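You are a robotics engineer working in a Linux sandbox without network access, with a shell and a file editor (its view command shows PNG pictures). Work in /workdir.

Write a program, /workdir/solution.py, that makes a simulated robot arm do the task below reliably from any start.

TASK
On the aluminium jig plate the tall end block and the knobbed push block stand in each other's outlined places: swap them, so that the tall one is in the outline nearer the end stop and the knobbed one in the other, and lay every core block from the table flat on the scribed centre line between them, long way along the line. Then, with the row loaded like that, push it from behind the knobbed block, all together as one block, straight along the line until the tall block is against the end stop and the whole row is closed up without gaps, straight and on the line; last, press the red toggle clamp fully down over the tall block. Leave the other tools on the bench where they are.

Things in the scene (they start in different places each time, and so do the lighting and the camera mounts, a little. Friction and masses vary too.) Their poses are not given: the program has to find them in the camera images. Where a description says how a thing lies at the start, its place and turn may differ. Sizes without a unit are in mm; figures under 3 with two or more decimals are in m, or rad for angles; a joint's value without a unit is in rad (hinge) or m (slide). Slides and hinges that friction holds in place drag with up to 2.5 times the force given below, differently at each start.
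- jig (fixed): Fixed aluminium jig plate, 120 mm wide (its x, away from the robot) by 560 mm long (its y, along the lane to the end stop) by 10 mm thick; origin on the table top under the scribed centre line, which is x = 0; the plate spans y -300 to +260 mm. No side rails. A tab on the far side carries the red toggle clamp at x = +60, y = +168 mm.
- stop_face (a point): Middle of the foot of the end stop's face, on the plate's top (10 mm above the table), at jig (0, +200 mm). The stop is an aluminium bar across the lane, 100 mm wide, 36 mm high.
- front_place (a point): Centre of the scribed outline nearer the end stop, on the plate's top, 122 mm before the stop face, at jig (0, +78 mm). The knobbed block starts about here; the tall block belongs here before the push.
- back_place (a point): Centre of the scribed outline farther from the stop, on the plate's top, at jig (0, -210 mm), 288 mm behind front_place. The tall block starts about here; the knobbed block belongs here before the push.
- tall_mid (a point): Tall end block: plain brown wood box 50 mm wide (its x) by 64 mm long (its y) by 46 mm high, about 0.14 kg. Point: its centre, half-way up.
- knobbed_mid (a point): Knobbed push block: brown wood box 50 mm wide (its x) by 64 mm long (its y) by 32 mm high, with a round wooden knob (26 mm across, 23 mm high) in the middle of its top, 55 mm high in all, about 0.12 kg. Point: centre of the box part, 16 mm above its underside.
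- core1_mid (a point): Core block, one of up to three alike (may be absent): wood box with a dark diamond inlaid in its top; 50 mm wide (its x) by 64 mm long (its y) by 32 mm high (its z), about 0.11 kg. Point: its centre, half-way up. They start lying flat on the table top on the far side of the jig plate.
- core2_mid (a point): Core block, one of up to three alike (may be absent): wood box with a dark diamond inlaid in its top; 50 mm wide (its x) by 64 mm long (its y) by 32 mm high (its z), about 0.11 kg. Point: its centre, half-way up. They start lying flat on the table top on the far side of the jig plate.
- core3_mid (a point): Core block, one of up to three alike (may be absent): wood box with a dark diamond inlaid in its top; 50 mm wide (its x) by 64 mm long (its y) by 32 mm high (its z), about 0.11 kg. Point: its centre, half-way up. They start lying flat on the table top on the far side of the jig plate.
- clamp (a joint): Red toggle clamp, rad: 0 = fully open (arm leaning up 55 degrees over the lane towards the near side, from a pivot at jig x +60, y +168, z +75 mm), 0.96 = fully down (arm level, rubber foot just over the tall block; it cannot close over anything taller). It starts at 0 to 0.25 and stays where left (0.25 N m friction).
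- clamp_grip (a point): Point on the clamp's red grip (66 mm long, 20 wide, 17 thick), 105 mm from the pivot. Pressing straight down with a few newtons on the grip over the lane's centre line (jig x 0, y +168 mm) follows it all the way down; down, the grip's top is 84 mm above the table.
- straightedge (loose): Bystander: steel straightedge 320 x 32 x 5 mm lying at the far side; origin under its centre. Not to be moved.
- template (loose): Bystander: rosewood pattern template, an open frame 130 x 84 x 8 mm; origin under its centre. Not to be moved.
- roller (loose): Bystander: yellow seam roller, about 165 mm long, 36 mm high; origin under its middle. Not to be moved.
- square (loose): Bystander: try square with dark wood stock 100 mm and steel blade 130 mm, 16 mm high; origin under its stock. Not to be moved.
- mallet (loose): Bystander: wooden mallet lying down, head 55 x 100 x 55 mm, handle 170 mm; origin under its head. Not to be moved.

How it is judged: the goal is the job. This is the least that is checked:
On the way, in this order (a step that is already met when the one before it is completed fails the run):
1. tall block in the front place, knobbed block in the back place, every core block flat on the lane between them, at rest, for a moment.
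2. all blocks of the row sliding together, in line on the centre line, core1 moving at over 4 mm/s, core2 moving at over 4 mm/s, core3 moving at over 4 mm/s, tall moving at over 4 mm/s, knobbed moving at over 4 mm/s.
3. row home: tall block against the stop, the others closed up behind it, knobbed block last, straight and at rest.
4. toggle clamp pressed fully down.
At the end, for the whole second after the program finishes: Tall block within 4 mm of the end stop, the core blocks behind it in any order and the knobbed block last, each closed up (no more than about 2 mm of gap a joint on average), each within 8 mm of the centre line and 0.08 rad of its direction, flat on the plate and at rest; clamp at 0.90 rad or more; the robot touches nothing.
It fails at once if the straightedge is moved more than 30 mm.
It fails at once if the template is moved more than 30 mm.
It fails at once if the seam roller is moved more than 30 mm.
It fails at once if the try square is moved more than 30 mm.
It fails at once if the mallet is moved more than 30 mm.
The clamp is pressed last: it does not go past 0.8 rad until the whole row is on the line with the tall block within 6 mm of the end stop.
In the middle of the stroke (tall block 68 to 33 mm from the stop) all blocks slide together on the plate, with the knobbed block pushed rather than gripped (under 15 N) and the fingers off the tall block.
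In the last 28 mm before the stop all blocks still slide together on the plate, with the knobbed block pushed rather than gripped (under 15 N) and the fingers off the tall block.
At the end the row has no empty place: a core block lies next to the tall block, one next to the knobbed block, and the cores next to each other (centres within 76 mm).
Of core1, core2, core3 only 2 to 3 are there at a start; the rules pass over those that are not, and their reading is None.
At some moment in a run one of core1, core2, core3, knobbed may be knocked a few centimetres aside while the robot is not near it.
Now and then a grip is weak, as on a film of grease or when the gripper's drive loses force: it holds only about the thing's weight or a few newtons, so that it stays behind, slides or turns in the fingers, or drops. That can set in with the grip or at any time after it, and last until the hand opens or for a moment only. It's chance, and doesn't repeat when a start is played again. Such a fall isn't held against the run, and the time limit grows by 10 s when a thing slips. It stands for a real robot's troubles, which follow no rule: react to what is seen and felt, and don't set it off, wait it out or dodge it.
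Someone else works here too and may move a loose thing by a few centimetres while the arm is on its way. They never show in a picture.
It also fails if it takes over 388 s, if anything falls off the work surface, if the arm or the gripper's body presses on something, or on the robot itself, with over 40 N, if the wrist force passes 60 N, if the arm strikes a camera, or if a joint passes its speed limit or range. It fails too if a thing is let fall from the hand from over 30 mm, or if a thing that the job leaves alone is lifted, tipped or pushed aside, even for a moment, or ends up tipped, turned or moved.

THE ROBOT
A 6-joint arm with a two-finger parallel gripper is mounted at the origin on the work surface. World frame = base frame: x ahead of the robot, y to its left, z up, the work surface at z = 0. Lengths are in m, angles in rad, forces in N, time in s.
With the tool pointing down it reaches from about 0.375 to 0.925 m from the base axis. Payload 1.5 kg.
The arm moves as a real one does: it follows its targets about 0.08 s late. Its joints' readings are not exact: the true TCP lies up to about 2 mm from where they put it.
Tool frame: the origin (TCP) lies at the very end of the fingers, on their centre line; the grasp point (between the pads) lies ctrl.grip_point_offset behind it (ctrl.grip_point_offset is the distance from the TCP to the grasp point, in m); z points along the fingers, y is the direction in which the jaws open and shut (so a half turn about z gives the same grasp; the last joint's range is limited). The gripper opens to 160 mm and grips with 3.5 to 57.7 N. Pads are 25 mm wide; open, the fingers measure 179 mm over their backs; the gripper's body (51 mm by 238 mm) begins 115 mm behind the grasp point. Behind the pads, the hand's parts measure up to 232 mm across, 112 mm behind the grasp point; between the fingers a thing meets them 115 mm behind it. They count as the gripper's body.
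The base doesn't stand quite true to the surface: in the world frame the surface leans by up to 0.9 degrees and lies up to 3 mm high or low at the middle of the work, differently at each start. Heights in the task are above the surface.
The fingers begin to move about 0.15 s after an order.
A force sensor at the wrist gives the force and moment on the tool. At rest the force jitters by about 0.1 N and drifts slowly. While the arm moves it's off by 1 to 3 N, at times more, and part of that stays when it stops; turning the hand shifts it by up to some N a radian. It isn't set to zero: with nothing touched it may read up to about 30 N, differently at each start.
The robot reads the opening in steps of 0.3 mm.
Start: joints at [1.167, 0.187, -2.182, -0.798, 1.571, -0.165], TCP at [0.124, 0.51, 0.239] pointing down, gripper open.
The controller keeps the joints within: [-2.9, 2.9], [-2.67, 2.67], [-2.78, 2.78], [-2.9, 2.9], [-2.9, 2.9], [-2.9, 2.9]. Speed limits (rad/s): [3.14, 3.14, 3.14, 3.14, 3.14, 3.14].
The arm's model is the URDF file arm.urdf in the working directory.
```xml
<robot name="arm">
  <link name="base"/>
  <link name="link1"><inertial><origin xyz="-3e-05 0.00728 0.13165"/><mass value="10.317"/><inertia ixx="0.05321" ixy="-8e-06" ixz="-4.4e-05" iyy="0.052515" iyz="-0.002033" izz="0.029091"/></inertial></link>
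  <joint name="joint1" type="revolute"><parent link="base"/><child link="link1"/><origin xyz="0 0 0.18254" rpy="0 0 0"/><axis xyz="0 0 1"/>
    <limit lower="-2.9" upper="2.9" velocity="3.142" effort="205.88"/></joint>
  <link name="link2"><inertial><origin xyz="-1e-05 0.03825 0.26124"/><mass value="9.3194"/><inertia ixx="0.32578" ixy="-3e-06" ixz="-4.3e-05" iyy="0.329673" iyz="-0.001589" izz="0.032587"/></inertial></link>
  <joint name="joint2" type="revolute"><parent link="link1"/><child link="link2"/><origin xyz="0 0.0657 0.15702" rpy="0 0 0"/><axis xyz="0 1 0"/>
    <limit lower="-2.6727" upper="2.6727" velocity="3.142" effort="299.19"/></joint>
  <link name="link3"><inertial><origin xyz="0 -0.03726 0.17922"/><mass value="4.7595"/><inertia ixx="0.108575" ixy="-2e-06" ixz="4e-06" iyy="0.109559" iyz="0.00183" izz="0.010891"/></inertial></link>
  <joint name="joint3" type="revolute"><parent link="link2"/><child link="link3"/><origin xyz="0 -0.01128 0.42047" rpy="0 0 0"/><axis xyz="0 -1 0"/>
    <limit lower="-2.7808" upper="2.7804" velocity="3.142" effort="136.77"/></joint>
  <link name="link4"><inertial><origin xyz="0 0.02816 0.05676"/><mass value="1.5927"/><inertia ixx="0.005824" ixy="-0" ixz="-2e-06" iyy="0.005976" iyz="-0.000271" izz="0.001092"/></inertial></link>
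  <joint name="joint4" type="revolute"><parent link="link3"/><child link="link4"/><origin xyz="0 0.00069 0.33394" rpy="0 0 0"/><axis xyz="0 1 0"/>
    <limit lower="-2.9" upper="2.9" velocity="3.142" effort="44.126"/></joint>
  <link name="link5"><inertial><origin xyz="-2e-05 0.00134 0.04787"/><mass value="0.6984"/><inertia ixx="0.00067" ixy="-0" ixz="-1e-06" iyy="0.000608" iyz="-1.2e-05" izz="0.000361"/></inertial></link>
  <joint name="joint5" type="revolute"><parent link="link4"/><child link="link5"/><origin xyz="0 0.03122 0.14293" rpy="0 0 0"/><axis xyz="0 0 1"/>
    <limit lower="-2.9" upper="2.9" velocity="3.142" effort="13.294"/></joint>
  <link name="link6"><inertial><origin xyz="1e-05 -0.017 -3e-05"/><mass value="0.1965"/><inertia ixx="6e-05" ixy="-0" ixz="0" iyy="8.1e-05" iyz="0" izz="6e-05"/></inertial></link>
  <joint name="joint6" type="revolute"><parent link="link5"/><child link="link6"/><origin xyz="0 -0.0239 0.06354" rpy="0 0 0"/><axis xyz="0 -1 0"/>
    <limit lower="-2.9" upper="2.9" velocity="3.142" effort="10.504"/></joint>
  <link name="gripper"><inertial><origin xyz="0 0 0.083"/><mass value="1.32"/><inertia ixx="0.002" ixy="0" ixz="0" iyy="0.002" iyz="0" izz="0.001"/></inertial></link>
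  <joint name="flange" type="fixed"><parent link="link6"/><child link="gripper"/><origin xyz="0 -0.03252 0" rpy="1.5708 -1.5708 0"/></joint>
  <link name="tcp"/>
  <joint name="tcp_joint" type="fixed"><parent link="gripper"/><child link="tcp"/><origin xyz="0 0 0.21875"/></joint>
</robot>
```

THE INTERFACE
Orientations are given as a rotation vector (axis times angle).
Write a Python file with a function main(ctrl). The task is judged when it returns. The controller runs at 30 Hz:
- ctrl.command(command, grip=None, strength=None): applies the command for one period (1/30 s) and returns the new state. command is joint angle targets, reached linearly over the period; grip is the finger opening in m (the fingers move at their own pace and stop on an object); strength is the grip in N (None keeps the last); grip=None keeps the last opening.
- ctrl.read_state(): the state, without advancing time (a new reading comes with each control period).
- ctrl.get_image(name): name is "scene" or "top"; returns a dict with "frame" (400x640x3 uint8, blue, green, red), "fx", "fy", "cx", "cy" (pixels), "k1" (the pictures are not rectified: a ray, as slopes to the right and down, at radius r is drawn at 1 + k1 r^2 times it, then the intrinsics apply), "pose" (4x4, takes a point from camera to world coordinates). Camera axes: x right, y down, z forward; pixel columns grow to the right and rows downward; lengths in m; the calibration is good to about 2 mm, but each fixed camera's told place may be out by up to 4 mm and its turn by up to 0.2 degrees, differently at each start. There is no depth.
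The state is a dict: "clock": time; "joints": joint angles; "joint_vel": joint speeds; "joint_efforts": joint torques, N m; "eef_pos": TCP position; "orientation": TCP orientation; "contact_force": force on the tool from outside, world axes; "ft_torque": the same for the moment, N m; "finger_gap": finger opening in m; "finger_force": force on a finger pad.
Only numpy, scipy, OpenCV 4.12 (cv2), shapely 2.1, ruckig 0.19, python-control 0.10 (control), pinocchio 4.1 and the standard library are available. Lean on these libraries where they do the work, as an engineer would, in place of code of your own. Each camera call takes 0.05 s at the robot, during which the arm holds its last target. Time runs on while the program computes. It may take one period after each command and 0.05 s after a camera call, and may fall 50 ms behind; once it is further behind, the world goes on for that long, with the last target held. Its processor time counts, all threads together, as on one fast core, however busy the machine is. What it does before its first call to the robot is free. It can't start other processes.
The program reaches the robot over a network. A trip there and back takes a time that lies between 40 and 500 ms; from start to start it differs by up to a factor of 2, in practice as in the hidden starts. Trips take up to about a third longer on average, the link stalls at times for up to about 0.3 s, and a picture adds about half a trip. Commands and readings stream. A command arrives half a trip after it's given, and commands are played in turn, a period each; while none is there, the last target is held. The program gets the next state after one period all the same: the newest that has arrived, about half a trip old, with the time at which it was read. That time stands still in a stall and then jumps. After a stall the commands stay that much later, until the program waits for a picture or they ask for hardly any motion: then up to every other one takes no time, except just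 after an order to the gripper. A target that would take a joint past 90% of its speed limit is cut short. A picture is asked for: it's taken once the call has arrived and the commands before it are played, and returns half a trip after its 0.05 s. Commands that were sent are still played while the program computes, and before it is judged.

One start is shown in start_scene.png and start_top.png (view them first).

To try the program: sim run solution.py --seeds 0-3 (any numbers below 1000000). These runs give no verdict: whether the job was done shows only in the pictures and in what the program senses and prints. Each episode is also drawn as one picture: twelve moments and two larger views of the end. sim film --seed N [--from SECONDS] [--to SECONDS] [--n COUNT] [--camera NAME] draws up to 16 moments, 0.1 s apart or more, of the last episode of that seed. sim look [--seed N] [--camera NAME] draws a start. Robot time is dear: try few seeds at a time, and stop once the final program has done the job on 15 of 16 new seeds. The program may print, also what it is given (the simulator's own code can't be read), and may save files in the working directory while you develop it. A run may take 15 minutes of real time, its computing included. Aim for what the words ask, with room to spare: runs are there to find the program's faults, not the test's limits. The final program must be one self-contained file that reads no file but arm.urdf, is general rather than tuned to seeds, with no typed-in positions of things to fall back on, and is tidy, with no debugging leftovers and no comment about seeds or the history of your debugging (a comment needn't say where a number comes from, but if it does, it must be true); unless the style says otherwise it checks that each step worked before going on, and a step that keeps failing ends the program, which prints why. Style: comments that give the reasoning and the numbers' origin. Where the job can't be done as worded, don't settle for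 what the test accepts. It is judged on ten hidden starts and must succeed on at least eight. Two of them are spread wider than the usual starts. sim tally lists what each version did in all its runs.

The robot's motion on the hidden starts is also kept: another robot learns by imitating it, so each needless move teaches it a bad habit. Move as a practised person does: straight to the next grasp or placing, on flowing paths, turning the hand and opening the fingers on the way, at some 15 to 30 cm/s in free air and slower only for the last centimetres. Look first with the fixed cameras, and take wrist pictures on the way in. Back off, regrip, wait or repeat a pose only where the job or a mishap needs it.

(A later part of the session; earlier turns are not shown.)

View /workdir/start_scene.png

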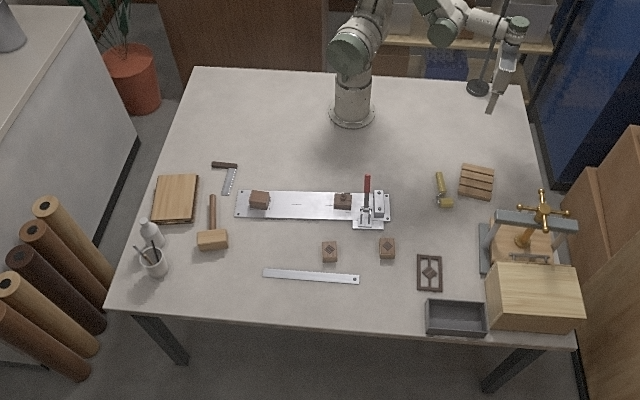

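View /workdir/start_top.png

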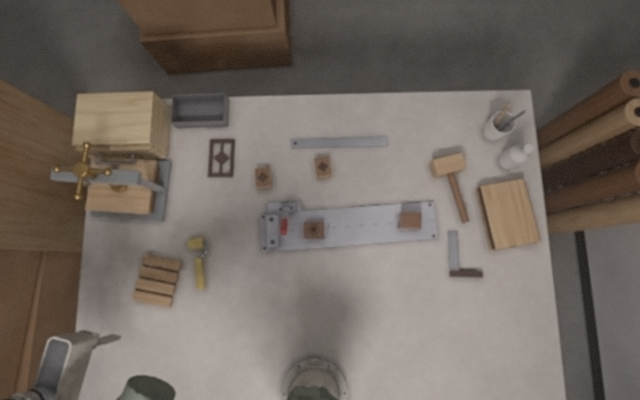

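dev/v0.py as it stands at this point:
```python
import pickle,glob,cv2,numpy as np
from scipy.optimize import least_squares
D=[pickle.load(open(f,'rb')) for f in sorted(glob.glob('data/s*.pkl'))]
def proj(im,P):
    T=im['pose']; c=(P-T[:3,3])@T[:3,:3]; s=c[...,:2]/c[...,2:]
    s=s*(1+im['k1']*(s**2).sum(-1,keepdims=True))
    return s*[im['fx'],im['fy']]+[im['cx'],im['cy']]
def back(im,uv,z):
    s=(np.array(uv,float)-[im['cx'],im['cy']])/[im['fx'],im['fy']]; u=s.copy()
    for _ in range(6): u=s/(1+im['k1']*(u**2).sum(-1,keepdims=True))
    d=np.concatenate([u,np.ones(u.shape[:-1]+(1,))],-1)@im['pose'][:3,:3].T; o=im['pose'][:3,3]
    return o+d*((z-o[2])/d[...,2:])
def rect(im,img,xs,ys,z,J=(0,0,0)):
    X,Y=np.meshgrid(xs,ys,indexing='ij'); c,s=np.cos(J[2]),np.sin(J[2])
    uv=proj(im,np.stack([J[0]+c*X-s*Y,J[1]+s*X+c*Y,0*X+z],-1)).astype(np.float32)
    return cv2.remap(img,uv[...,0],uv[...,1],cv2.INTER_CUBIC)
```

```bash
cd /workdir; cat > dev/part1.py <<'E'
"""Load a row of blocks on the jig, push it home and clamp it.

Everything is planned in the jig's frame (x across the lane, y along it, z up from the table),
in metres. The cameras are tied to that frame by the jig's screws, so blocks are measured
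against the jig itself; the jig's place in the robot's frame is refined with each block set down.
The program looks, does the next thing the picture calls for, and looks again, so a block that
was moved, knocked or dropped is just a block that is not yet in its place.

Numbers marked (task) come from the task's text, (measured) from pictures and readings of this
cell; the rest are design choices, explained where they stand.
"""
from dataclasses import dataclass, replace
from itertools import permutations, product

import cv2
import numpy as np
import pinocchio as pin
from scipy.optimize import least_squares
from scipy.spatial import cKDTree
from shapely.geometry import MultiPoint, Polygon, box

cv2.setNumThreads(1)  # all threads' time is charged, so more of them gain nothing

# ---- The jig and the blocks (task) ----
PLATE = box(-0.060, -0.300, 0.060, 0.260)
PLATE_TOP = 0.010
STOP_Y, FRONT_Y, BACK_Y = 0.200, 0.078, -0.210
WIDTH, LENGTH = 0.050, 0.064
HEIGHT = {"tall": 0.046, "knobbed": 0.032, "core": 0.032}
KNOB_RADIUS, KNOB_HEIGHT = 0.013, 0.023
CLAMP_PIVOT = np.array([0.060, 0.168, 0.075])
CLAMP_DOWN = 0.96       # rad; also the open arm's slope, as it ends level
CLAMP_DOWN_TOP = 0.084

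# ---- Details the task does not give (measured) ----
SCREWS = np.array([[50, -287.6, 10], [-50, -287.6, 10], [50, 247.6, 10], [-50, 247.6, 10],
                   [35, 216, 46], [-35, 216, 46]]) / 1000  # four in the plate, two in the stop
TAB = box(0.060, 0.122, 0.095, 0.232)
DIAMOND = 0.018                       # half the diagonal of a core's inlay
COLOUR_BLUR = {"scene": 1.1, "top": 1.5}  # pixels (sigma)


class Failure(Exception):
    """A step that cannot be done or keeps failing; the text says which."""


def turn(angle):
    c, s = np.cos(angle), np.sin(angle)
    return np.array([[c, -s, 0], [s, c, 0], [0, 0, 1]])


def wrap_half(angle):
    """Blocks and the hand look the same after half a turn: reduce to -90..90 degrees."""
    return (angle + np.pi / 2) % np.pi - np.pi / 2


def shifted(frame, delta):
    """The frame moved by delta = (translation, rotation vector) along its own axes."""
    return frame * pin.SE3(pin.exp3(np.array(delta[3:])), np.array(delta[:3]))


def transform(frame, points):
    return points @ frame.rotation.T + frame.translation


def cuboid(low, high):
    return np.array(list(product(*zip(low, high))))


# ======================================================================================
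# Cameras and the jig
# ======================================================================================

def project(image, pose, points):
    """Pixels of points; pose is the camera's, in the points' frame."""
    local = (points - pose.translation) @ pose.rotation
    slope = local[..., :2] / local[..., 2:]
    slope = slope * (1 + image["k1"] * (slope ** 2).sum(-1, keepdims=True))
    return slope * [image["fx"], image["fy"]] + [image["cx"], image["cy"]]


def unproject(image, pose, pixels, z):
    """Points at height z that are drawn at the pixels."""
    drawn = (np.asarray(pixels, float) - [image["cx"], image["cy"]]) / [image["fx"], image["fy"]]
    slope = drawn
    for _ in range(4):
        slope = drawn / (1 + image["k1"] * (slope ** 2).sum(-1, keepdims=True))
    ray = np.concatenate([slope, np.ones_like(slope[..., :1])], -1) @ pose.rotation.T
    return pose.translation + ray * (z - pose.translation[2]) / ray[..., 2:]


def dark_spots(image):
    """Sub-pixel places and contrasts of small spots that are darker than all their surroundings."""
    grey = cv2.GaussianBlur(image["frame"].astype(np.float32).mean(2), (0, 0), 0.9)
    # Closing along a line fills a spot whatever its direction, but not an edge or scribe mark.
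    lines = [np.ones((1, 9)), np.ones((9, 1)), np.eye(7), np.eye(7)[::-1]]
    around = np.min([cv2.morphologyEx(grey, cv2.MORPH_CLOSE, k.astype(np.uint8)) for k in lines], 0)
    contrast = (around - grey) / (around + 10)
    darkest = (grey == cv2.erode(grey, np.ones((3, 3)))) & (contrast > 0.04)
    v, u = np.array(np.nonzero(darkest[1:-1, 1:-1])) + 1

    def vertex(before, after):
        return 0.5 * (before - after) / (before + after - 2 * grey[v, u] + 1e-6)

    return np.c_[u + vertex(grey[v, u - 1], grey[v, u + 1]),
                 v + vertex(grey[v - 1, u], grey[v + 1, u])], contrast[v, u]


def screw_matches(image):
    """The likeliest readings of one picture: (score, jig frame, screw pixels, which were seen)."""
    pose = pin.SE3(image["pose"])
    pixels, contrast = dark_spots(image)
    spots = unproject(image, pose, pixels, PLATE_TOP)
    reach = np.hypot(spots[:, 0], spots[:, 1])
    keep = np.nonzero((spots[:, 0] > 0.15) & (reach < 0.95))[0]
    keep = keep[np.argsort(-contrast[keep])[:150]]
    pixels, contrast, spots = pixels[keep], contrast[keep], spots[keep]
    tree, spans = cKDTree(pixels), spots[None] - spots[:, None]
    matches = []
    # Any two spots as far apart as a back and a front screw propose a jig; the others vote.
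    for back, front in product(SCREWS[:2], SCREWS[2:4]):
        span = front - back
        fits = (abs(np.linalg.norm(spans, axis=2) - np.linalg.norm(span)) < 0.009) & (spans[..., 1] > 0.3)
        for i, j in zip(*np.nonzero(fits)):
            rotation = turn(np.arctan2(spans[i, j, 1], spans[i, j, 0]) - np.arctan2(span[1], span[0]))
            frame = pin.SE3(rotation, (spots[i] + spots[j] - rotation @ (back + front)) / 2)
            miss, index = tree.query(project(image, pose, transform(frame, SCREWS)))
            score = np.sum(np.clip(1 - (miss / 2.5) ** 2, 0, 1) * np.minimum(contrast[index] / 0.2, 1))
            matches.append((score, frame, pixels[index], miss < 2))
    return sorted(matches, key=lambda match: -match[0])[:20]


def locate_jig(images):
    """Fit the jig's frame and both cameras' mounting errors to the screws in both pictures.

    Returns the frame, its covariance (along its own axes) and the cameras' poses in it.
    """
    # The two told camera poses put the jig up to 16 mm apart (measured); 30 mm is the same jig.
    pairs = [pair for pair in product(*(screw_matches(image) for image in images.values()))
             if np.linalg.norm(pair[0][1].translation - pair[1][1].translation) < 0.03
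             and min(match[3].sum() for match in pair) >= 4]
    if not pairs:
        raise Failure("the jig's screws were not found in both pictures")
    pair = max(pairs, key=lambda p: p[0][0] + p[1][0])
    guess = pair[0][1]
    # Spreads are about half the limits (task): surface 3 mm and 0.9 deg, cameras 4 mm and 0.2 deg.
    spread = np.r_[1, 1, 0.0018, 0.007, 0.007, 1, np.tile([0.0023] * 3 + [0.0018] * 3, 2)]

    def cameras(p):
        return {name: shifted(guess, p[:6]).inverse() * shifted(pin.SE3(image["pose"]), delta)
                for (name, image), delta in zip(images.items(), p[6:].reshape(2, 6))}

    def residuals(p):
        misses = [(project(images[name], pose, SCREWS[seen]) - pixels[seen]).ravel()
                  for (name, pose), (_, _, pixels, seen) in zip(cameras(p).items(), pair)]
        # A screw is placed to about 0.2 px; arcsinh mutes one that is half hidden or in glare.
        return np.r_[1.5 * np.arcsinh(np.concatenate(misses) / 0.2 / 1.5), p / spread]

    fit = least_squares(residuals, np.zeros(18), method="lm")
    return shifted(guess, fit.x[:6]), np.linalg.inv(fit.jac.T @ fit.jac)[:6, :6], cameras(fit.x)


# ======================================================================================
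# Blocks in pictures
# ======================================================================================

SQUARE = np.array([[1, 1, 0], [-1, 1, 0], [-1, -1, 0], [1, -1, 0]]) / 2
CIRCLE = np.array([[np.cos(a), np.sin(a), 0] for a in np.arange(12) * np.pi / 6])


@dataclass(eq=False)
class Block:
    kind: str
    pose: np.ndarray    # x, y, yaw; yaw 0 is long way along the lane
    seen: bool = False  # confirmed by the latest picture

    @property
    def size(self):
        return np.array([WIDTH, LENGTH, HEIGHT[self.kind]])

    @property
    def floor(self):
        """Height of what it rests on: the plate if its middle is over the plate, else the table."""
        x0, y0, x1, y1 = PLATE.bounds
        return PLATE_TOP if x0 < self.pose[0] < x1 and y0 < self.pose[1] < y1 else 0.0

    @property
    def top(self):
        return self.floor + self.size[2] + (KNOB_HEIGHT if self.kind == "knobbed" else 0)

    def at(self, pose):
        return replace(self, pose=np.array(pose, float))

    def placed(self, points, floor=None):
        return points @ turn(self.pose[2]).T + [*self.pose[:2], self.floor if floor is None else floor]

    def footprint(self):
        return Polygon(self.placed(SQUARE * self.size)[:, :2])

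    def facets(self, eye, floor=None):
        """Convex point sets: the box's faces that are turned to the eye, and the marks on its top."""
        up = np.array([0, 0, self.size[2]])
        base = self.placed(SQUARE * self.size, floor)
        faces = [base + up]
        for a, b in zip(base, np.roll(base, -1, 0)):
            if (b[1] - a[1]) * (eye[0] - a[0]) > (b[0] - a[0]) * (eye[1] - a[1]):
                faces.append(np.array([a, b, b + up, a + up]))
        marks = []
        if self.kind == "core":
            marks = [CIRCLE[::3] * DIAMOND]
        elif self.kind == "knobbed":
            cap = CIRCLE * KNOB_RADIUS + [0, 0, KNOB_HEIGHT]
            marks = [np.r_[CIRCLE * KNOB_RADIUS, cap], cap]
        return faces, [self.placed(mark + up, floor) for mark in marks]


class View:
    """One picture, reduced to what tells wood from bench.

    Table, plate and their shadows are nearly grey, glare adds grey, and the sensor's noise is
    alike in all three colours, so red minus blue shows the wood and little else.
    """

    def __init__(self, name, image, pose, arm_parts=(), clutter=None):
        self.name, self.image, self.pose, self.blur = name, image, pose, COLOUR_BLUR[name]
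        frame = image["frame"].astype(np.float32)
        blue, green, red = cv2.split(frame)
        light = cv2.GaussianBlur(blue + green + red, (0, 0), 1.0) / 3 + 5
        self.hidden = self.mask(arm_parts)
        plate = self.mask([cuboid((*part.bounds[:2], 0), (*part.bounds[2:], PLATE_TOP)) for part in (PLATE, TAB)])
        bench = self.mask([cuboid((-0.15, -0.35, 0), (0.25, 0.30, 0))]) & ~plate
        # Take out the tint of the light, which is not the same on the plate as on the table.
        tint = (red - blue) / light
        tints = [np.percentile(tint[area & ~self.hidden], 35) for area in (plate, bench)]
        self.colour = red - blue - np.where(plate, *tints).astype(np.float32) * light
        self.redness = (red - green) / light - np.median(((red - green) / light)[bench & ~self.hidden])
        # Wood is at least 0.15 saturated (measured); its edge is where that falls to half.
        saturation = np.minimum(self.colour / light, 0.45)
        self.wood = (saturation > 0.09) & (saturation > 0.5 * cv2.dilate(saturation, np.ones((5, 5))))
        if clutter is not None:
            self.hidden |= clutter

    def pixels(self, points):
        return project(self.image, self.pose, points)

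    def mask(self, solids):
        """Pixels covered by convex solids, each given by its corners."""
        mask = np.zeros(self.image["frame"].shape[:2], np.uint8)
        for corners in solids:
            hull = cv2.convexHull(np.round(self.pixels(corners) * 16).astype(np.int32))
            cv2.fillConvexPoly(mask, hull, 1, shift=4)
        return mask > 0

    def cover(self, points, grid):
        """How much of each pixel in grid a convex point set covers, blurred as the colours are."""
        hull = cv2.convexHull(self.pixels(points).astype(np.float32))[:, 0]
        edges = np.roll(hull, -1, 0) - hull
        normals = np.array([-edges[:, 1], edges[:, 0]]) / (np.hypot(*edges.T) + 1e-9)
        inside = grid @ normals - (hull * normals.T).sum(1)
        if len(hull) > 4:  # many blunt corners: only the nearest edge counts
            inside = inside.min(1, keepdims=True)
        steps = 0.5 + 0.5 * np.tanh(inside * (0.85 / self.blur))  # close to a Gaussian-blurred edge
        if len(hull) == 4:  # opposite edges combine by sum, which keeps thin faces faint
            steps = np.maximum(steps[:, :2] + steps[:, 2:] - 1, 0)
        return steps.prod(1)

    def layers(self, block, grid, floor=None):
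        """The block's outline and one layer for each evenly coloured part of it."""
        faces, marks = ([self.cover(points, grid) for points in group]
                        for group in block.facets(self.pose.translation, floor))
        return np.minimum(sum(faces), 1), faces + marks

    def window(self, block, margin):
        """Slices and pixel coordinates of the part of the picture around a block."""
        corners = self.pixels(block.placed(cuboid(block.size * [-0.5, -0.5, 0], block.size * [0.5, 0.5, 1])))
        size = np.array(self.wood.shape[::-1])
        (u0, v0), (u1, v1) = (np.clip(corners.min(0) - margin, 0, size - 2).astype(int),
                              np.clip(corners.max(0) + margin + 1, 2, size).astype(int))
        grid = np.stack(np.meshgrid(np.arange(u0, u1), np.arange(v0, v1)), -1).astype(np.float32)
        return np.s_[v0:v1, u0:u1], grid

    def outlines(self, blocks):
        return self.mask([np.concatenate(sum(block.facets(self.pose.translation), [])) for block in blocks])

    def visible_share(self, block):
        outline = self.outlines([block])
        return 1 - (outline & self.hidden).sum() / max(outline.sum(), 1)

    def search(self, block, others, radius, count):
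        """Rough poses within radius of the block's, best first, at which it explains most wood."""
        scale = self.image["fx"] / np.linalg.norm(self.pose.translation - block.placed(np.zeros(3)))
        area, grid = self.window(block, radius * scale + 4)
        # Wood speaks for a pose and bare bench against; what is hidden or taken says nothing.
        votes = np.where(self.wood, 1.0, -1.0) * ~self.hidden * ~(self.outlines(others) & self.wood)
        votes = votes[area].astype(np.float32)
        middle = self.pixels(block.placed(block.size * [0, 0, 0.5]))
        stencil = middle + np.stack(np.meshgrid(np.arange(-19, 20), np.arange(-19, 20)), -1).reshape(-1, 2)
        yaws, scores = np.arange(12) * np.pi / 12, []
        for yaw in yaws:
            faces = block.at([*block.pose[:2], yaw]).facets(self.pose.translation)[0]
            inside = self.cover(np.concatenate(faces), stencil).reshape(39, 39).astype(np.float32)
            rim = cv2.dilate(inside, np.ones((5, 5))) - inside  # wood here means a larger thing
            scores.append(cv2.filter2D(votes, -1, (inside - 0.5 * rim) / inside.sum(), borderType=cv2.BORDER_CONSTANT))
        best, poses = np.max(scores, 0), []
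        while len(poses) < count and best.max() > 0.4:
            v, u = np.unravel_index(best.argmax(), best.shape)
            point = unproject(self.image, self.pose, grid[v, u], block.floor + block.size[2] / 2)
            poses.append(np.array([*point[:2], wrap_half(yaws[np.argmax([s[v, u] for s in scores])])]))
            cv2.circle(best, (int(u), int(v)), 9, 0, -1)
        return poses


class Patch:
    """The pixels around one block in one view, with the neighbours drawn in."""

    def __init__(self, view, block, others):
        area, grid = view.window(block, 5)
        usable = ~view.hidden[area]
        self.view, self.floor = view, block.floor
        self.grid, self.colour, self.wood = grid[usable], view.colour[area][usable], view.wood[area][usable]
        self.redness = view.redness[area][usable]
        self.range = lambda b: np.linalg.norm(b.pose[:2] - view.pose.translation[:2])
        near = [other for other in others if np.linalg.norm(other.pose[:2] - block.pose[:2]) < 0.11]
        self.scene = [(other, view.layers(other, self.grid)) for other in near]
        self.order = np.argsort([self.range(b) for b in [block] + near])

    def draw(self, block):
        """Fit a colour to every layer; returns the misfit, the block's outline and its colours."""
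        drawn = [self.view.layers(block, self.grid, self.floor)] + [layers for _, layers in self.scene]
        uncovered, columns = np.ones(len(self.grid)), []
        for index in self.order:  # nearest to the camera first
            outline, parts = drawn[index]
            if index == 0:
                own, own_outline = slice(len(columns), len(columns) + len(parts)), outline * uncovered
            columns += [part * uncovered for part in parts]
            uncovered = uncovered * (1 - np.clip(outline - 0.5, 0, 0.5) * 2)
        basis = np.array(columns + [np.ones(len(self.grid))])
        colours = np.linalg.solve(basis @ basis.T + 0.02 * np.eye(len(basis)), basis @ self.colour)
        self.others = sum((layers[0] for _, layers in self.scene), np.zeros(len(self.grid)))
        return colours @ basis - self.colour, own_outline, colours[own]


def fit_block(block, views, others):
    """Refine a block's pose. Returns the fitted block, a misfit (0 is perfect) and its top's mark."""
    steps = np.array([0.0005, 0.0005, 0.015])  # about a seventh of a pixel each
    for _ in range(2):  # a second pass recentres the window if the block was well off
        patches = [Patch(view, block, others) for view in views]
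        start = block.pose

        def misses(pose):
            return np.concatenate([patch.draw(block.at(pose))[0] for patch in patches])

        pose = start
        for _ in range(6):  # Gauss-Newton, held to a pixel and a half per step
            miss = misses(pose)
            slopes = np.array([misses(pose + step) - miss for step in np.diag(steps)])
            move = -np.linalg.solve(slopes @ slopes.T + 0.1 * np.eye(3), slopes @ miss)
            pose = pose + steps * move / max(1, abs(move).max() / 10)
            if abs(move).max() < 0.4:
                break
        block = block.at([*pose[:2], wrap_half(pose[2])])
        if np.linalg.norm(pose[:2] - start[:2]) < 0.005:
            break
    misfits, marks = [], []
    for patch in patches:
        miss, outline, colours = patch.draw(block)
        inside = outline > 0.75
        if inside.sum() < 20 or colours[0] < 4:
            return block, np.inf, 0.0
        bare = 1 - patch.wood[inside].mean()
        rough = np.sqrt(np.mean(miss[outline > 0.03] ** 2)) / patch.colour[inside].mean().clip(1)
        misfits.append(bare + rough)
        marks.append(-colours[-1] / colours[0])
    return block, np.mean(misfits), np.mean(marks)
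E
cat > dev/t1.py <<'E'
import sys,time; sys.path.insert(0,'dev')
from part1 import *
import pickle,glob
np.set_printoptions(precision=1,suppress=True,linewidth=200)
D=[pickle.load(open(f,'rb')) for f in sorted(glob.glob('data/s*.pkl'))]
Z=[];DF=[]
for k,d in enumerate(D):
    ims={n:d[n] for n in('scene','top')}; t0=time.time()
    T,P,cams=locate_jig(ims); t1=time.time()
    V=[View(n,ims[n],cams[n]) for n in ims]; t2=time.time()
    Z.append(np.r_[T.translation,pin.log3(T.rotation)]*1000)
    print(k,Z[-1],np.sqrt(np.diag(P))*1000,'%.2f %.3f'%(t1-t0,t2-t1))
    for kind,p,r,c in(('tall',(0,BACK_Y,0),.04,1),('knobbed',(0,FRONT_Y,0),.04,1),('core',(.17,0,0),.4,8)):
        b=Block(kind,np.array(p,float))
        for q in V[1].search(b,[],r,c):
            if kind=='core' and q[0]<.04: continue
            t=time.time(); f,m,mk=fit_block(b.at(q),V,[]); t=time.time()-t
            a=fit_block(f,V[:1],[]); c2=fit_block(f,V[1:],[])
            df=(a[0].pose-c2[0].pose)*1000
            if m<.25: DF.append((kind,df))
            print('    ',kind,f.pose*1000,'m %.2f mark %.2f | %.2f %.2f'%(m,mk,a[1],c2[1]),df,'%.3f'%t)
print(np.mean(Z,0),np.std(Z,0))
for kind in HEIGHT:
    x=np.array([d for k,d in DF if k==kind]); print(kind,x.mean(0),x.std(0))
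E
OMP_NUM_THREADS=1 python dev/t1.py
```

```text
0 [ 522.9  -88.8    1.5    7.8   -1.4 -117.8] [2.4 2.5 1.4 3.3 5.4 1.7] 0.16 0.039
     tall [   0.5 -201.  -148.2] m 0.11 mark -0.49 | 0.10 0.10 [  2.6   0.6 -30.6] 0.021
     knobbed [ 4.7 85.3 65.3] m 0.10 mark 0.41 | 0.12 0.08 [ 2.9  1.4 26.1] 0.028
     core [ 160.8  170.8 1431.4] m 0.07 mark 0.33 | 0.08 0.05 [  1.6   1.3 -13.3] 0.026
     core [ 158.1 -308.9  327.1] m 0.23 mark 0.11 | 0.18 0.20 [ -13.9   -1.9 -186.8] 0.061
     core [ 154.3 -301.   238.2] m 0.21 mark 0.11 | 0.19 0.19 [ -14.1   -2.4 -211.6] 0.058
     core [  182.1   -59.9 -1363.4] m 0.08 mark 0.35 | 0.08 0.05 [ 3.   0.6 -0.7] 0.019
     core [428.1 330.4 153.8] m inf mark 0.00 | inf inf [ 32.3   3.2 -23.1] 0.028
     core [467.7 471.  249.8] m inf mark 0.00 | inf 0.51 [ 17.6 -22.6 111.2] 0.057
     core [432.5 299.8  66.5] m inf mark 0.00 | inf inf [ 30.6   2.4 -77.5] 0.055
1 [545.   89.3  -1.2   1.1   3.3 107.3] [2.4 2.5 1.4 3.4 5.5 1.7] 0.12 0.020
     tall [   1.4 -223.8   18.7] m 0.08 mark -0.60 | 0.10 0.05 [ 2.2 -0.4  1.4] 0.023
     knobbed [ -4.   72.7 -27.5] m 0.10 mark 0.26 | 0.17 0.06 [ 2.  -1.   2.2] 0.022
     core [  83.5  427.3 1437.9] m 0.19 mark 0.17 | 0.13 0.11 [ -14.3   43.8 -769.7] 0.056
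     core [ 87.2 441.7 -50.2] m 0.18 mark 0.45 | 0.10 0.06 [-20.6  29.1 401.7] 0.054
     core [ 217.3  406.4 -147.6] m inf mark 0.00 | 0.54 0.47 [ -0.5  19.4 -55.4] 0.054
     core [ 586.6  -19.8 -244.9] m inf mark 0.00 | inf 0.07 [-60.2   2.6 295.2] 0.055
2 [453.  -16.5  -0.6  13.   -2.1 -97.3] [2.4 2.5 1.4 3.4 5.6 1.8] 0.12 0.014
     tall [  -4.1 -207.2 -113. ] m 0.08 mark -0.65 | 0.10 0.05 [  2.1   0.5 -12.2] 0.019
     knobbed [   3.2   81.1 -148.2] m 0.09 mark 0.07 | 0.11 0.07 [  0.6   2.6 -12.7] 0.035
     core [ 210.9  -47.3 -931.1] m 0.07 mark 0.33 | 0.08 0.06 [ 1.7 -0.   1.8] 0.019
     core [ 260.4 -370.8  412.5] m 0.23 mark 0.16 | 0.18 0.21 [ -12.3   -3.7 -242.1] 0.042
     core [ 256.  -364.1  325.9] m 0.21 mark 0.16 | 0.18 0.21 [ -12.9   -3.1 -263.1] 0.035
     core [639.2 190.6 123. ] m inf mark 0.00 | inf 0.19 [-10.4  13.7 145.4] 0.039
     core [ 607.4  449.9 -101.3] m inf mark 0.00 | inf inf [  2.3  -2.8 118. ] 0.039
     core [ 205.5  148.4 1457.5] m 0.08 mark 0.32 | 0.09 0.06 [2.5 0.4 1.5] 0.018
3 [478.9  10.8  -1.3   3.6  -5.4  60.7] [2.4 2.5 1.4 3.5 5.7 1.8] 0.08 0.010
     tall [   7.  -219.5   42.8] m 0.08 mark -0.68 | 0.09 0.06 [ 2.6 -0.1  3.1] 0.014
     knobbed [  5.8  77.8 -77.6] m 0.08 mark -0.15 | 0.08 0.07 [  3.3  -0.6 -11.9] 0.026
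     core [  194.6   -34.6 -1261.1] m 0.07 mark 0.22 | 0.08 0.06 [  1.3   1.  -13.1] 0.026
     core [ 218.2  103.2 1491.3] m 0.08 mark 0.25 | 0.08 0.06 [0.8 0.7 7.4] 0.024
     core [ 640.3   86.3 -101.9] m inf mark 0.00 | inf inf [  1.9 -33.   80.5] 0.055
     core [ 130.  -206.2 1272.5] m 0.10 mark 0.23 | 0.14 0.06 [  2.3   0.7 -32.7] 0.015
     core [ 679.9  424.  1442. ] m inf mark 0.00 | inf inf [-17.  -30.7 308.2] 0.055
     core [ 642.4  118.4 -263.8] m inf mark 0.00 | inf inf [   2.8  -35.5 -332.2] 0.060
     core [640.6 150.8  -7.6] m inf mark 0.00 | inf inf [  -2.   -18.7 -172. ] 0.056
4 [ 445.4   -2.9    1.7    2.2    4.4 -102.9] [2.4 2.5 1.4 3.5 5.5 1.9] 0.13 0.013
     tall [   7.8 -209.8   -6.1] m 0.16 mark -0.52 | 0.26 0.06 [ 5.2  0.3 32.5] 0.011
     knobbed [  1.6  73.8 -65.2] m 0.12 mark 0.39 | 0.16 0.07 [ 1.8  1.9 18.7] 0.029
     core [  207.8   182.1 -1048.1] m 0.07 mark 0.32 | 0.07 0.05 [2.3 2.2 1.9] 0.008
     core [ 248.2 -393.3  211.2] m 0.21 mark 0.12 | 0.18 0.17 [-12.9  -5.  -90.3] 0.040
     core [ 249.1 -396.3  243.3] m 0.21 mark 0.11 | 0.17 0.18 [-12.8  -5.1 -70.9] 0.037
     core [ 261.4  -47.2 1401.6] m 0.09 mark 0.33 | 0.10 0.06 [  3.1   0.9 -29.8] 0.015
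     core [  188.4    76.1 -1414.5] m 0.07 mark 0.35 | 0.08 0.05 [ 1.8  1.6 -7.2] 0.013
     core [662.4 192.9  89.7] m inf mark 0.00 | inf 0.15 [ -6.7   6.3 405.6] 0.040
5 [523.4 -65.5  -0.7  15.2  -0.2 -53.2] [2.4 2.5 1.4 3.3 5.5 1.7] 0.11 0.010
     tall [  -8.6 -198.8  -71. ] m 0.10 mark -0.53 | 0.10 0.10 [  3.3   0.  -13.9] 0.016
     knobbed [ -10.    73.  -124.5] m 0.10 mark 0.64 | 0.10 0.08 [ 0.7  1.2 -2.3] 0.029
     core [ 100.2 -384.5  224. ] m 0.21 mark 0.11 | 0.18 0.21 [ -13.8   -2.6 -270.5] 0.041
     core [ 103.9 -391.9  285.6] m 0.22 mark 0.11 | 0.17 0.21 [ -13.2   -2.6 -242.2] 0.041
     core [547.8 467.   24.6] m inf mark 0.00 | inf inf [ -0.8 -18.4  54.3] 0.042
     core [ 163.3  -17.  1408.7] m 0.08 mark 0.26 | 0.09 0.06 [  2.9   0.6 -12.3] 0.017
     core [ 132.9 -115.3 1351.3] m 0.07 mark 0.24 | 0.08 0.06 [ 2.9  0.4 -5.9] 0.011
     core [572.6 228.7 -74.8] m inf mark 0.00 | inf inf [-5.2 -0.8 70.5] 0.039
6 [509.2  24.2   1.7   0.1   3.3 -26.5] [2.4 2.5 1.4 3.5 5.5 1.8] 0.08 0.011
     tall [   3.6 -220.8  108.1] m 0.09 mark -0.72 | 0.12 0.05 [ 2.7 -0.1  6.4] 0.014
     knobbed [  9.   78.9 -47.2] m 0.12 mark 0.47 | 0.16 0.06 [  2.9   1.3 -32.8] 0.026
     core [ 189.6 -121.7 -961.9] m 0.08 mark 0.42 | 0.08 0.06 [ 3.1 -0.   7.8] 0.017
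     core [ 153.1 -433.7  188.7] m 0.22 mark 0.11 | 0.20 0.19 [ -17.4    0.2 -391.9] 0.040
     core [449.4 417.9 162.8] m inf mark 0.00 | inf inf [  20.7   14.7 -101.2] 0.064
     core [566.4 449.2 202.1] m inf mark 0.00 | inf inf [-27.3   6.9 427.9] 0.063
     core [  667.     80.1 -1482.1] m inf mark 0.00 | inf 0.20 [ -41.6    0.8 3079.5] 0.062
     core [564.3 453.7 428.5] m inf mark 0.00 | inf inf [-33.8  14.9  62.8] 0.065
7 [464.3 -24.9   0.5   7.8  -2.6 -63.7] [2.4 2.5 1.4 3.4 5.5 1.8] 0.15 0.014
     tall [   5.6 -212.3  -59.6] m 0.10 mark -0.56 | 0.12 0.08 [ 2.2 -0.7  8.8] 0.024
     knobbed [ -4.   84.2 102.3] m 0.08 mark -0.09 | 0.09 0.07 [0.8 0.1 2.1] 0.034
     core [ 221.2 -360.8  337.6] m 0.21 mark 0.15 | 0.18 0.18 [ -12.1   -0.8 -187. ] 0.071
     core [ 192.3   22.9 1379.4] m 0.08 mark 0.20 | 0.09 0.05 [  2.   -0.1 -24.2] 0.025
     core [ 218.9 -356.8  295.6] m 0.21 mark 0.15 | 0.18 0.19 [ -12.4   -0.7 -187. ] 0.067
     core [ 129.   -86.7 -985. ] m 0.07 mark 0.19 | 0.08 0.05 [ 2.3 -0.8  6.9] 0.014
     core [630.3 202.5 -39.1] m inf mark 0.00 | inf inf [   2.3  -21.6 -234.5] 0.039
     core [618.1 343.9 -30.1] m inf mark 0.00 | inf inf [  1.8 -13.6 346.5] 0.039
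     core [617.  251.6  17.5] m inf mark 0.00 | inf inf [ -2.1   2.  -52.6] 0.040
8 [ 454.2   50.1    0.2   -1.4    0.4 -106.3] [2.4 2.5 1.4 3.4 5.4 1.8] 0.11 0.011
     tall [   4.1 -215.8  107.9] m 0.08 mark 0.31 | 0.10 0.06 [ 0.3 -0.  13.5] 0.012
     knobbed [  -3.    72.7 -123. ] m 0.10 mark 0.44 | 0.12 0.06 [-0.3  0.6 -9.5] 0.022
     core [ 249.3   51.3 1378.9] m 0.08 mark 0.26 | 0.08 0.06 [3.  0.4 6.1] 0.023
     core [  242.1  -196.  -1552.5] m 0.08 mark 0.24 | 0.08 0.06 [ 2.6 -0.1  5.1] 0.012
     core [553.1 479.  207.9] m inf mark 0.00 | inf inf [20.6 10.7 54.9] 0.047
     core [585.7 238.2 197.2] m inf mark 0.00 | inf 0.57 [  2.3  -3.4 -10.9] 0.031
     core [560.2 388.1 213.9] m inf mark 0.00 | inf 0.60 [   2.5   12.6 -370.7] 0.057
9 [453.3  38.8  -0.4   0.6   0.3  64.6] [2.4 2.5 1.4 3.4 5.4 1.8] 0.11 0.012
     tall [  -8.4 -212.9 -132.5] m 0.09 mark -0.62 | 0.11 0.05 [  2.7   0.1 -17.4] 0.015
     knobbed [  3.6  85.7 149.9] m 0.09 mark 0.22 | 0.08 0.08 [ 2.2  0.4 11.5] 0.026
     core [  124.8  -295.5 -1394.5] m 0.07 mark 0.25 | 0.08 0.05 [ 2.7  1.  -1.2] 0.022
     core [ 158.3 -203.1 1335.4] m 0.08 mark 0.23 | 0.10 0.06 [ 2.7  0.8 -4.4] 0.026
     core [ 664.5   54.6 -175.9] m inf mark 0.00 | inf inf [-14.2  -7.3 544.4] 0.050
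     core [605.4  65.1   4.2] m inf mark 0.00 | inf 0.47 [-0.9  3.9 40.2] 0.051
     core [666.1 387.2 -12.3] m inf mark 0.00 | inf inf [-30.1   5.4 333.1] 0.061
10 [433.1  -9.9   0.7   8.4   4.1  84.4] [2.4 2.5 1.4 3.5 5.5 1.9] 0.11 0.011
     tall [   7.2 -215.5   24.5] m 0.09 mark -0.05 | 0.09 0.06 [ 1.2  0.8 12.7] 0.009
     knobbed [ -9.3  83.4 -18.8] m 0.08 mark -0.28 | 0.09 0.06 [ 0.4  0.1 33.6] 0.016
     core [ 186.    54.  1334.6] m 0.08 mark 0.43 | 0.08 0.06 [2.  1.3 0.3] 0.013
     core [ 152.1 -428.8  220.2] m 0.22 mark 0.14 | 0.18 0.21 [ -17.2    0.3 -536.3] 0.059
     core [ 264.3  -60.5 1243.6] m 0.08 mark 0.43 | 0.08 0.06 [ 2.3  1.9 -7.3] 0.033
     core [ 191.8 -298.6 1492.8] m 0.07 mark 0.41 | 0.08 0.05 [  2.6   1.  -26.4] 0.027
     core [ 156.7 -434.   373.9] m 0.24 mark 0.16 | 0.22 0.21 [-16.5  -3.2 606.5] 0.043
11 [ 444.8  -88.9   -0.8   -3.5   -1.5 -111.9] [2.5 2.5 1.4 3.5 5.8 1.8] 0.14 0.012
     tall [   9.9 -206.9   10.4] m 0.17 mark -0.89 | 0.28 0.05 [ 5.4  2.3 61.4] 0.008
     knobbed [ -7.9  86.4 -98.5] m 0.10 mark 0.85 | 0.11 0.07 [  1.2   0.7 -17.7] 0.030
     core [ 232.1 -283.6  728.6] m 0.23 mark 0.17 | 0.23 0.21 [-12.6  -4.5 401.9] 0.048
     core [ 235.7 -287.7  791.4] m 0.24 mark 0.17 | 0.22 0.21 [-13.6  -4.1 440.4] 0.053
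     core [ 147.8  -52.8 1457.2] m 0.08 mark 0.42 | 0.10 0.06 [1.2 0.1 3. ] 0.025
     core [  146.4    64.8 -1509.8] m 0.07 mark 0.40 | 0.08 0.06 [ 1.2 -0.3  1.5] 0.014
     core [584.4 268.  209.6] m inf mark 0.00 | inf 0.49 [ 15.6  -8.4 291.5] 0.047
     core [570.5 341.1 228.8] m inf mark 0.00 | inf 0.55 [  7.9 -21.  259.4] 0.060
12 [473.8 -37.7  -1.2  -3.4  -1.7 -79.4] [2.4 2.5 1.4 3.5 5.6 1.9] 0.09 0.012
     tall [   5.9 -201.9   31.7] m 0.08 mark -0.37 | 0.08 0.07 [  2.   -1.3 -49.4] 0.015
     knobbed [  -3.    69.1 -104.2] m 0.10 mark 0.53 | 0.13 0.06 [  2.7   1.1 -20.8] 0.033
     core [ 213.   163.8 1192.7] m 0.07 mark 0.35 | 0.08 0.06 [  0.2   0.2 -11.3] 0.018
     core [ 167.6 -389.   497. ] m 0.23 mark 0.14 | 0.21 0.20 [ -18.7   -3.  -552.9] 0.054
     core [ 165.  -387.2  790.3] m 0.24 mark 0.08 | 0.22 0.21 [-18.5  -4.5 464.8] 0.052
     core [631.5 222.1 -52.2] m inf mark 0.00 | inf inf [  2.8   8.2 281.9] 0.053
     core [ 598.5  482.  1455.9] m inf mark 0.00 | inf 0.10 [  -7.4   27.9 -215. ] 0.042
     core [ 193.1 -103.3 1495.5] m 0.07 mark 0.34 | 0.08 0.05 [0.3 0.3 8.7] 0.019
     core [  148.7  -249.9 -1478.1] m 0.07 mark 0.35 | 0.09 0.05 [0.6 0.8 8.5] 0.016
13 [431.5  32.9   0.5   2.5   0.5  27.9] [2.4 2.5 1.4 3.5 5.5 1.9] 0.11 0.010
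     tall [  -6.  -223.6  -18.8] m 0.09 mark -0.32 | 0.10 0.06 [ 2.2  0.7 -3.2] 0.010
     knobbed [  0.4  71.6 118.3] m 0.10 mark -0.16 | 0.11 0.08 [ 1.9  0.3 25.3] 0.030
     core [  221.    -98.3 -1382. ] m 0.07 mark 0.25 | 0.08 0.06 [ 2.1  0.2 -7.9] 0.017
     core [  241.1    20.7 -1460.1] m 0.08 mark 0.23 | 0.08 0.05 [2.8 0.2 0.4] 0.021
     core [638.3 411.1  87.3] m inf mark 0.00 | inf 0.41 [  8.7  22.5 -98.1] 0.046
14 [492.3  21.7  -0.6  -1.4  -4.6 -72.2] [2.4 2.5 1.4 3.4 5.5 1.8] 0.10 0.012
     tall [   8.9 -206.2  -12.1] m 0.09 mark -0.57 | 0.10 0.06 [ 1.9 -0.2  0.6] 0.009
     knobbed [ 7.9 81.8 65.1] m 0.09 mark 0.44 | 0.09 0.07 [ 3.9 -0.5  0.2] 0.030
     core [ 217.1 -409.2  306.3] m 0.22 mark 0.09 | 0.18 0.20 [ -14.4   -0.5 -302.4] 0.040
     core [ 616.   161.2 1524.5] m inf mark 0.00 | inf inf [ -0.7   5.2 232.5] 0.044
     core [560.6 483.2 396.2] m inf mark 0.00 | inf inf [-31.3   6.4 106.9] 0.055
     core [600.5 227.6  -2.5] m inf mark 0.00 | inf inf [ 2.   1.6 62.1] 0.042
     core [584.6 353.3  19.1] m inf mark 0.00 | inf inf [-1.8  2.8 -9.5] 0.039
     core [ 621.3  174.3 1351.6] m inf mark 0.00 | inf inf [  5.8   4.4 -34.1] 0.051
15 [ 554.7   18.1   -1.5   10.    -1.2 -108.5] [2.4 2.5 1.4 3.3 5.5 1.7] 0.09 0.010
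     tall [  -0.4 -200.3   99.6] m 0.10 mark -0.70 | 0.08 0.06 [ 4.1 -0.4  8.7] 0.012
     knobbed [  2.4  67.1 -56.7] m 0.11 mark 0.43 | 0.10 0.09 [ 3.5  0.4 -5.9] 0.036
     core [ 108.8 -404.6  257.3] m 0.21 mark 0.13 | 0.18 0.19 [ -14.2    1.7 -252. ] 0.058
     core [ 153.2  -11.8 -719.1] m 0.08 mark 0.27 | 0.08 0.05 [ 2.6 -0.   0.1] 0.019
     core [ 149.1 -121.4 -874.3] m 0.08 mark 0.31 | 0.10 0.06 [ 2.7  0.2 13.3] 0.023
     core [  567.3   170.6 -1540.9] m inf mark 0.00 | inf 0.11 [-49.4  -1.8 -64. ] 0.055
     core [ 110.3 -407.5  290. ] m 0.21 mark 0.13 | 0.18 0.19 [ -14.     1.4 -250.4] 0.046
     core [648.2 160.9  55.5] m inf mark 0.00 | inf 0.19 [-5.  -2.  18.2] 0.048
     core [457.5 476.1 257.3] m inf mark 0.00 | inf inf [-43.2  38.1 714.9] 0.004
16 [ 560.6 -130.     0.7   -4.6   -1.7  -11.2] [2.5 2.5 1.4 3.5 5.9 1.9] 0.10 0.011
     tall [  -8.5 -219.   -35.4] m 0.09 mark -0.57 | 0.11 0.07 [  2.9  -0.5 -13.9] 0.009
     knobbed [  2.   75.5 139.2] m 0.08 mark 0.35 | 0.09 0.06 [  2.7  -0.4 -21.3] 0.030
     core [132.6   6.8 964.3] m 0.07 mark 0.25 | 0.07 0.05 [ 2.5 -0.1 21.3] 0.020
     core [ 149.3 -202.4  822.1] m 0.22 mark 0.14 | 0.21 0.20 [-13.2  -1.5 205.2] 0.053
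     core [ 145.7 -199.3  764.4] m 0.22 mark 0.14 | 0.21 0.21 [-13.8  -0.7 182.1] 0.052
     core [  73.3  311.4 1497.6] m 0.07 mark 0.23 | 0.07 0.05 [ 2.6 -0.6  0.7] 0.019
     core [551.7 253.4 -46. ] m inf mark 0.00 | inf inf [  -0.1   16.1 -556.1] 0.045
     core [648.  228.9   2.4] m inf mark 0.00 | inf 0.23 [ -9.8  -0.4 145.5] 0.049
     core [531.3 467.  -11.2] m inf mark 0.00 | inf inf [  5.1   7.5 -30.6] 0.063
17 [526.   56.7   0.2  10.9  -3.5 -31.6] [2.4 2.5 1.4 3.4 5.5 1.8] 0.08 0.010
     tall [   5.5 -223.5   31.4] m 0.09 mark -0.50 | 0.10 0.05 [ 2.2  0.4 10.1] 0.009
     knobbed [-6.2 72.4 32.3] m 0.10 mark 0.22 | 0.13 0.08 [ 0.7  0.6 -4.8] 0.021
     core [ 154.9 -219.8 1096.9] m 0.09 mark 0.23 | 0.08 0.06 [2.7 0.4 9.4] 0.016
     core [ 138.8   75.9 1546.6] m 0.07 mark 0.22 | 0.07 0.05 [ 2.4 -0.2 -8.4] 0.011
     core [624.2 471.6  16.1] m inf mark 0.00 | inf inf [-2.8  3.4 16.1] 0.037
     core [658.7  70.4  54.9] m inf mark 0.00 | inf inf [ -3.8  -2.1 110.6] 0.044
     core [ 586.2   98.  -128.3] m inf mark 0.00 | inf inf [  0.6   2.7 -17.6] 0.043
     core [514.6 430.7 139.9] m inf mark 0.00 | inf 0.25 [ 10.   13.9 466.3] 0.024
18 [ 477.8  -46.3   -1.1    1.5   -5.6 -100.2] [2.4 2.5 1.4 3.4 5.5 1.8] 0.10 0.012
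     tall [  -1.4 -220.5   70.7] m 0.10 mark -0.49 | 0.14 0.06 [  0.7  -0.2 -16.2] 0.012
     knobbed [ 8.5 77.1 17.7] m 0.17 mark 0.48 | 0.24 0.06 [ 5.   1.2 25.5] 0.012
     core [ 164.3 -356.3  255.5] m 0.22 mark 0.13 | 0.16 0.20 [-14.4  -5.4 -82.3] 0.041
     core [ 172.3  154.  1285.8] m 0.10 mark 0.43 | 0.13 0.05 [  1.6   0.5 -18.9] 0.019
     core [ 162.3 -351.7  183. ] m 0.21 mark 0.13 | 0.18 0.19 [ -14.6   -4.6 -117.9] 0.061
     core [644.7 237.5  15.3] m inf mark 0.00 | inf 0.15 [-28.2  -8.9 288. ] 0.057
     core [ 573.8  509.6 1443.4] m inf mark 0.00 | inf inf [    7.5     2.8 -2873.4] 0.061
     core [  155.5   -81.2 -1533.4] m 0.07 mark 0.40 | 0.09 0.05 [  0.8  -0.9 -10.2] 0.016
19 [ 577.    53.9   -0.5    6.2   -4.2 -102.7] [2.4 2.5 1.4 3.4 5.8 1.8] 0.12 0.017
     tall [  -4.  -202.1  -23.7] m 0.09 mark -0.39 | 0.09 0.11 [ 2.  -0.2  9.2] 0.024
     knobbed [-3.4 79.8 10.7] m 0.09 mark 0.47 | 0.10 0.08 [  1.4   1.  -11. ] 0.021
     core [ 147.2  -47.3 1450.6] m 0.07 mark 0.34 | 0.08 0.06 [ 2.1  0.3 -7.7] 0.021
     core [  145.7  -163.  -1346.1] m 0.07 mark 0.36 | 0.08 0.06 [ 2.2 -0.1  4. ] 0.011
     core [536.  129.2  90. ] m inf mark 0.00 | inf inf [ -38.9   -3.6 -106.8] 0.048
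     core [636.4 116.   62.3] m inf mark 0.00 | inf inf [ -3.6   1.6 -22.9] 0.033
     core [466.5 465.3 569.7] m inf mark 0.00 | inf inf [-42.8   4.6 312. ] 0.041
     core [  634.8   112.2 -1427.3] m inf mark 0.00 | inf 0.18 [-10.4  -0.2 129.8] 0.036
     core [500.3 287.3  -9.9] m inf mark 0.00 | inf inf [ -10.   -29.1 -401.3] 0.040
     core [578.3 491.2 213.8] m inf mark 0.00 | inf inf [-2.2 17.1 28.3] 0.016
20 [449.1  23.6   0.4 -10.6  -4.2 -34. ] [2.5 2.5 1.4 3.6 5.8 1.8] 0.11 0.011
     tall [  -6.5 -212.    -8.1] m 0.09 mark -0.47 | 0.14 0.06 [ 2.  -1.  14.4] 0.016
     knobbed [  8.2  84.1 -60.9] m 0.09 mark 0.71 | 0.10 0.07 [ 1.7 -0.3 -3.7] 0.027
     core [ 187.4   82.4 1335.2] m 0.07 mark 0.39 | 0.08 0.05 [ 1.1 -0.1  1.6] 0.008
     core [  206.7  -161.2 -1268.4] m 0.07 mark 0.34 | 0.08 0.06 [ 1.  -1.1 -3.3] 0.011
     core [ 184.2 -431.8  212.6] m 0.21 mark 0.16 | 0.19 0.19 [ -13.9    4.6 -277.9] 0.042
     core [ 202.4  -26.3 1372.1] m 0.07 mark 0.38 | 0.08 0.05 [ 1.4 -0.3  7.2] 0.016
     core [587.7 450.2 174. ] m inf mark 0.00 | inf 0.64 [ 14.5  17.4 148.8] 0.037
     core [588.3 405.5 186.5] m inf mark 0.00 | inf 0.66 [ -0.8  35.2 154.8] 0.045
21 [540.8  76.6   2.2  -2.6   3.4  90.5] [2.4 2.5 1.4 3.5 5.5 1.7] 0.10 0.014
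     tall [  -1.1 -209.1   22.1] m 0.07 mark -0.72 | 0.08 0.05 [ 2.1 -0.   3.5] 0.013
     knobbed [  2.1  79.1 -84.9] m 0.08 mark 0.04 | 0.07 0.07 [  2.1  -0.7 -12.3] 0.029
     core [  131.2   -82.8 -1177.1] m 0.07 mark 0.31 | 0.07 0.05 [ 2.4 -0.1 -2.1] 0.018
     core [ 148.5   79.3 1302. ] m 0.07 mark 0.32 | 0.07 0.06 [  2.4  -0.5 -12. ] 0.011
     core [ 284.8  455.5 1244.6] m 0.12 mark 0.12 | inf 0.07 [-43.4 -18.5 -47.9] 0.043
     core [ 593.2   14.9 -200.1] m inf mark 0.00 | inf inf [ -2.4  -1.1 127. ] 0.042
     core [ 300.2  452.4 1497.8] m 0.09 mark 0.12 | inf inf [-48.8 -15.7 -14.9] 0.044
22 [460.9 -70.4  -0.1  -1.9  -0.9 -69.2] [2.4 2.5 1.4 3.3 5.4 1.8] 0.11 0.014
     tall [   6.  -216.9   -3. ] m 0.08 mark -0.58 | 0.09 0.06 [  1.7   0.2 -11. ] 0.010
     knobbed [-6.2 71.2 71.4] m 0.09 mark -0.36 | 0.10 0.07 [ 1.   0.4 -8.9] 0.031
     core [  176.3  -179.2 -1098.4] m 0.08 mark 0.36 | 0.08 0.06 [2.8 0.3 0.6] 0.024
     core [ 224.3 -376.4  283.5] m 0.19 mark 0.14 | 0.17 0.19 [ -11.4    0.7 -146.6] 0.069
     core [ 213.9  102.8 1431.1] m 0.08 mark 0.35 | 0.09 0.06 [ 3.1  1.2 -9.1] 0.031
     core [ 226.3 -380.4  316.1] m 0.19 mark 0.14 | 0.17 0.18 [ -11.2    0.7 -143.2] 0.065
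     core [616.9 237.1  22.1] m inf mark 0.00 | inf inf [ -1.3  -5.  -27.8] 0.053
     core [ 225.3  -75.  1428.2] m 0.09 mark 0.33 | 0.10 0.06 [  3.5   1.3 -12.6] 0.024
23 [558.  -19.9   0.7  -5.4  -3.6  16.5] [2.4 2.5 1.4 3.4 5.5 1.7] 0.12 0.011
     tall [  -7.6 -205.9 -104. ] m 0.11 mark -0.63 | 0.09 0.09 [ 3.8 -1.2  2.8] 0.015
     knobbed [   0.6   83.6 -130.4] m 0.09 mark 0.31 | 0.09 0.07 [ 3.5  0.2 11.2] 0.030
     core [  137.    -22.1 -1346.8] m 0.08 mark 0.34 | 0.08 0.07 [ 1.6 -0.6 23.1] 0.012
     core [  126.9    66.8 -1376.6] m 0.07 mark 0.32 | 0.08 0.06 [ 1.6 -0.1  7.5] 0.014
     core [552.7 142.6 -79.1] m inf mark 0.00 | inf inf [   0.9  -15.3 -188.1] 0.043
     core [548.8 421.9  31. ] m inf mark 0.00 | inf inf [-17.3  75.7 403.6] 0.046
     core [664.9 113.9 -18.8] m inf mark 0.00 | inf 0.25 [-7.8  1.6 75.3] 0.037
     core [550.8 345.2  42.2] m inf mark 0.00 | inf inf [ -2.9   3.9 -49.9] 0.044
     core [  79.4 -433.   247.1] m 0.20 mark 0.12 | 0.18 0.19 [ -12.6    0.8 -233.1] 0.045
     core [ 551.2  195.5 -109.1] m inf mark 0.00 | inf inf [ -1.3   6.2 -72.9] 0.043
[492.9  -4.4   0.    2.3  -1.  -34.9] [45.2 55.4  1.   6.3  3.  71.5]
tall [ 2.5 -0.   0.9] [ 1.2  0.7 20.8]
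knobbed [ 2.   0.5 -0.8] [ 1.3  0.8 16.8]
core [ -5.1   0.1 -43.2] [ 10.3   6.7 199. ]
```

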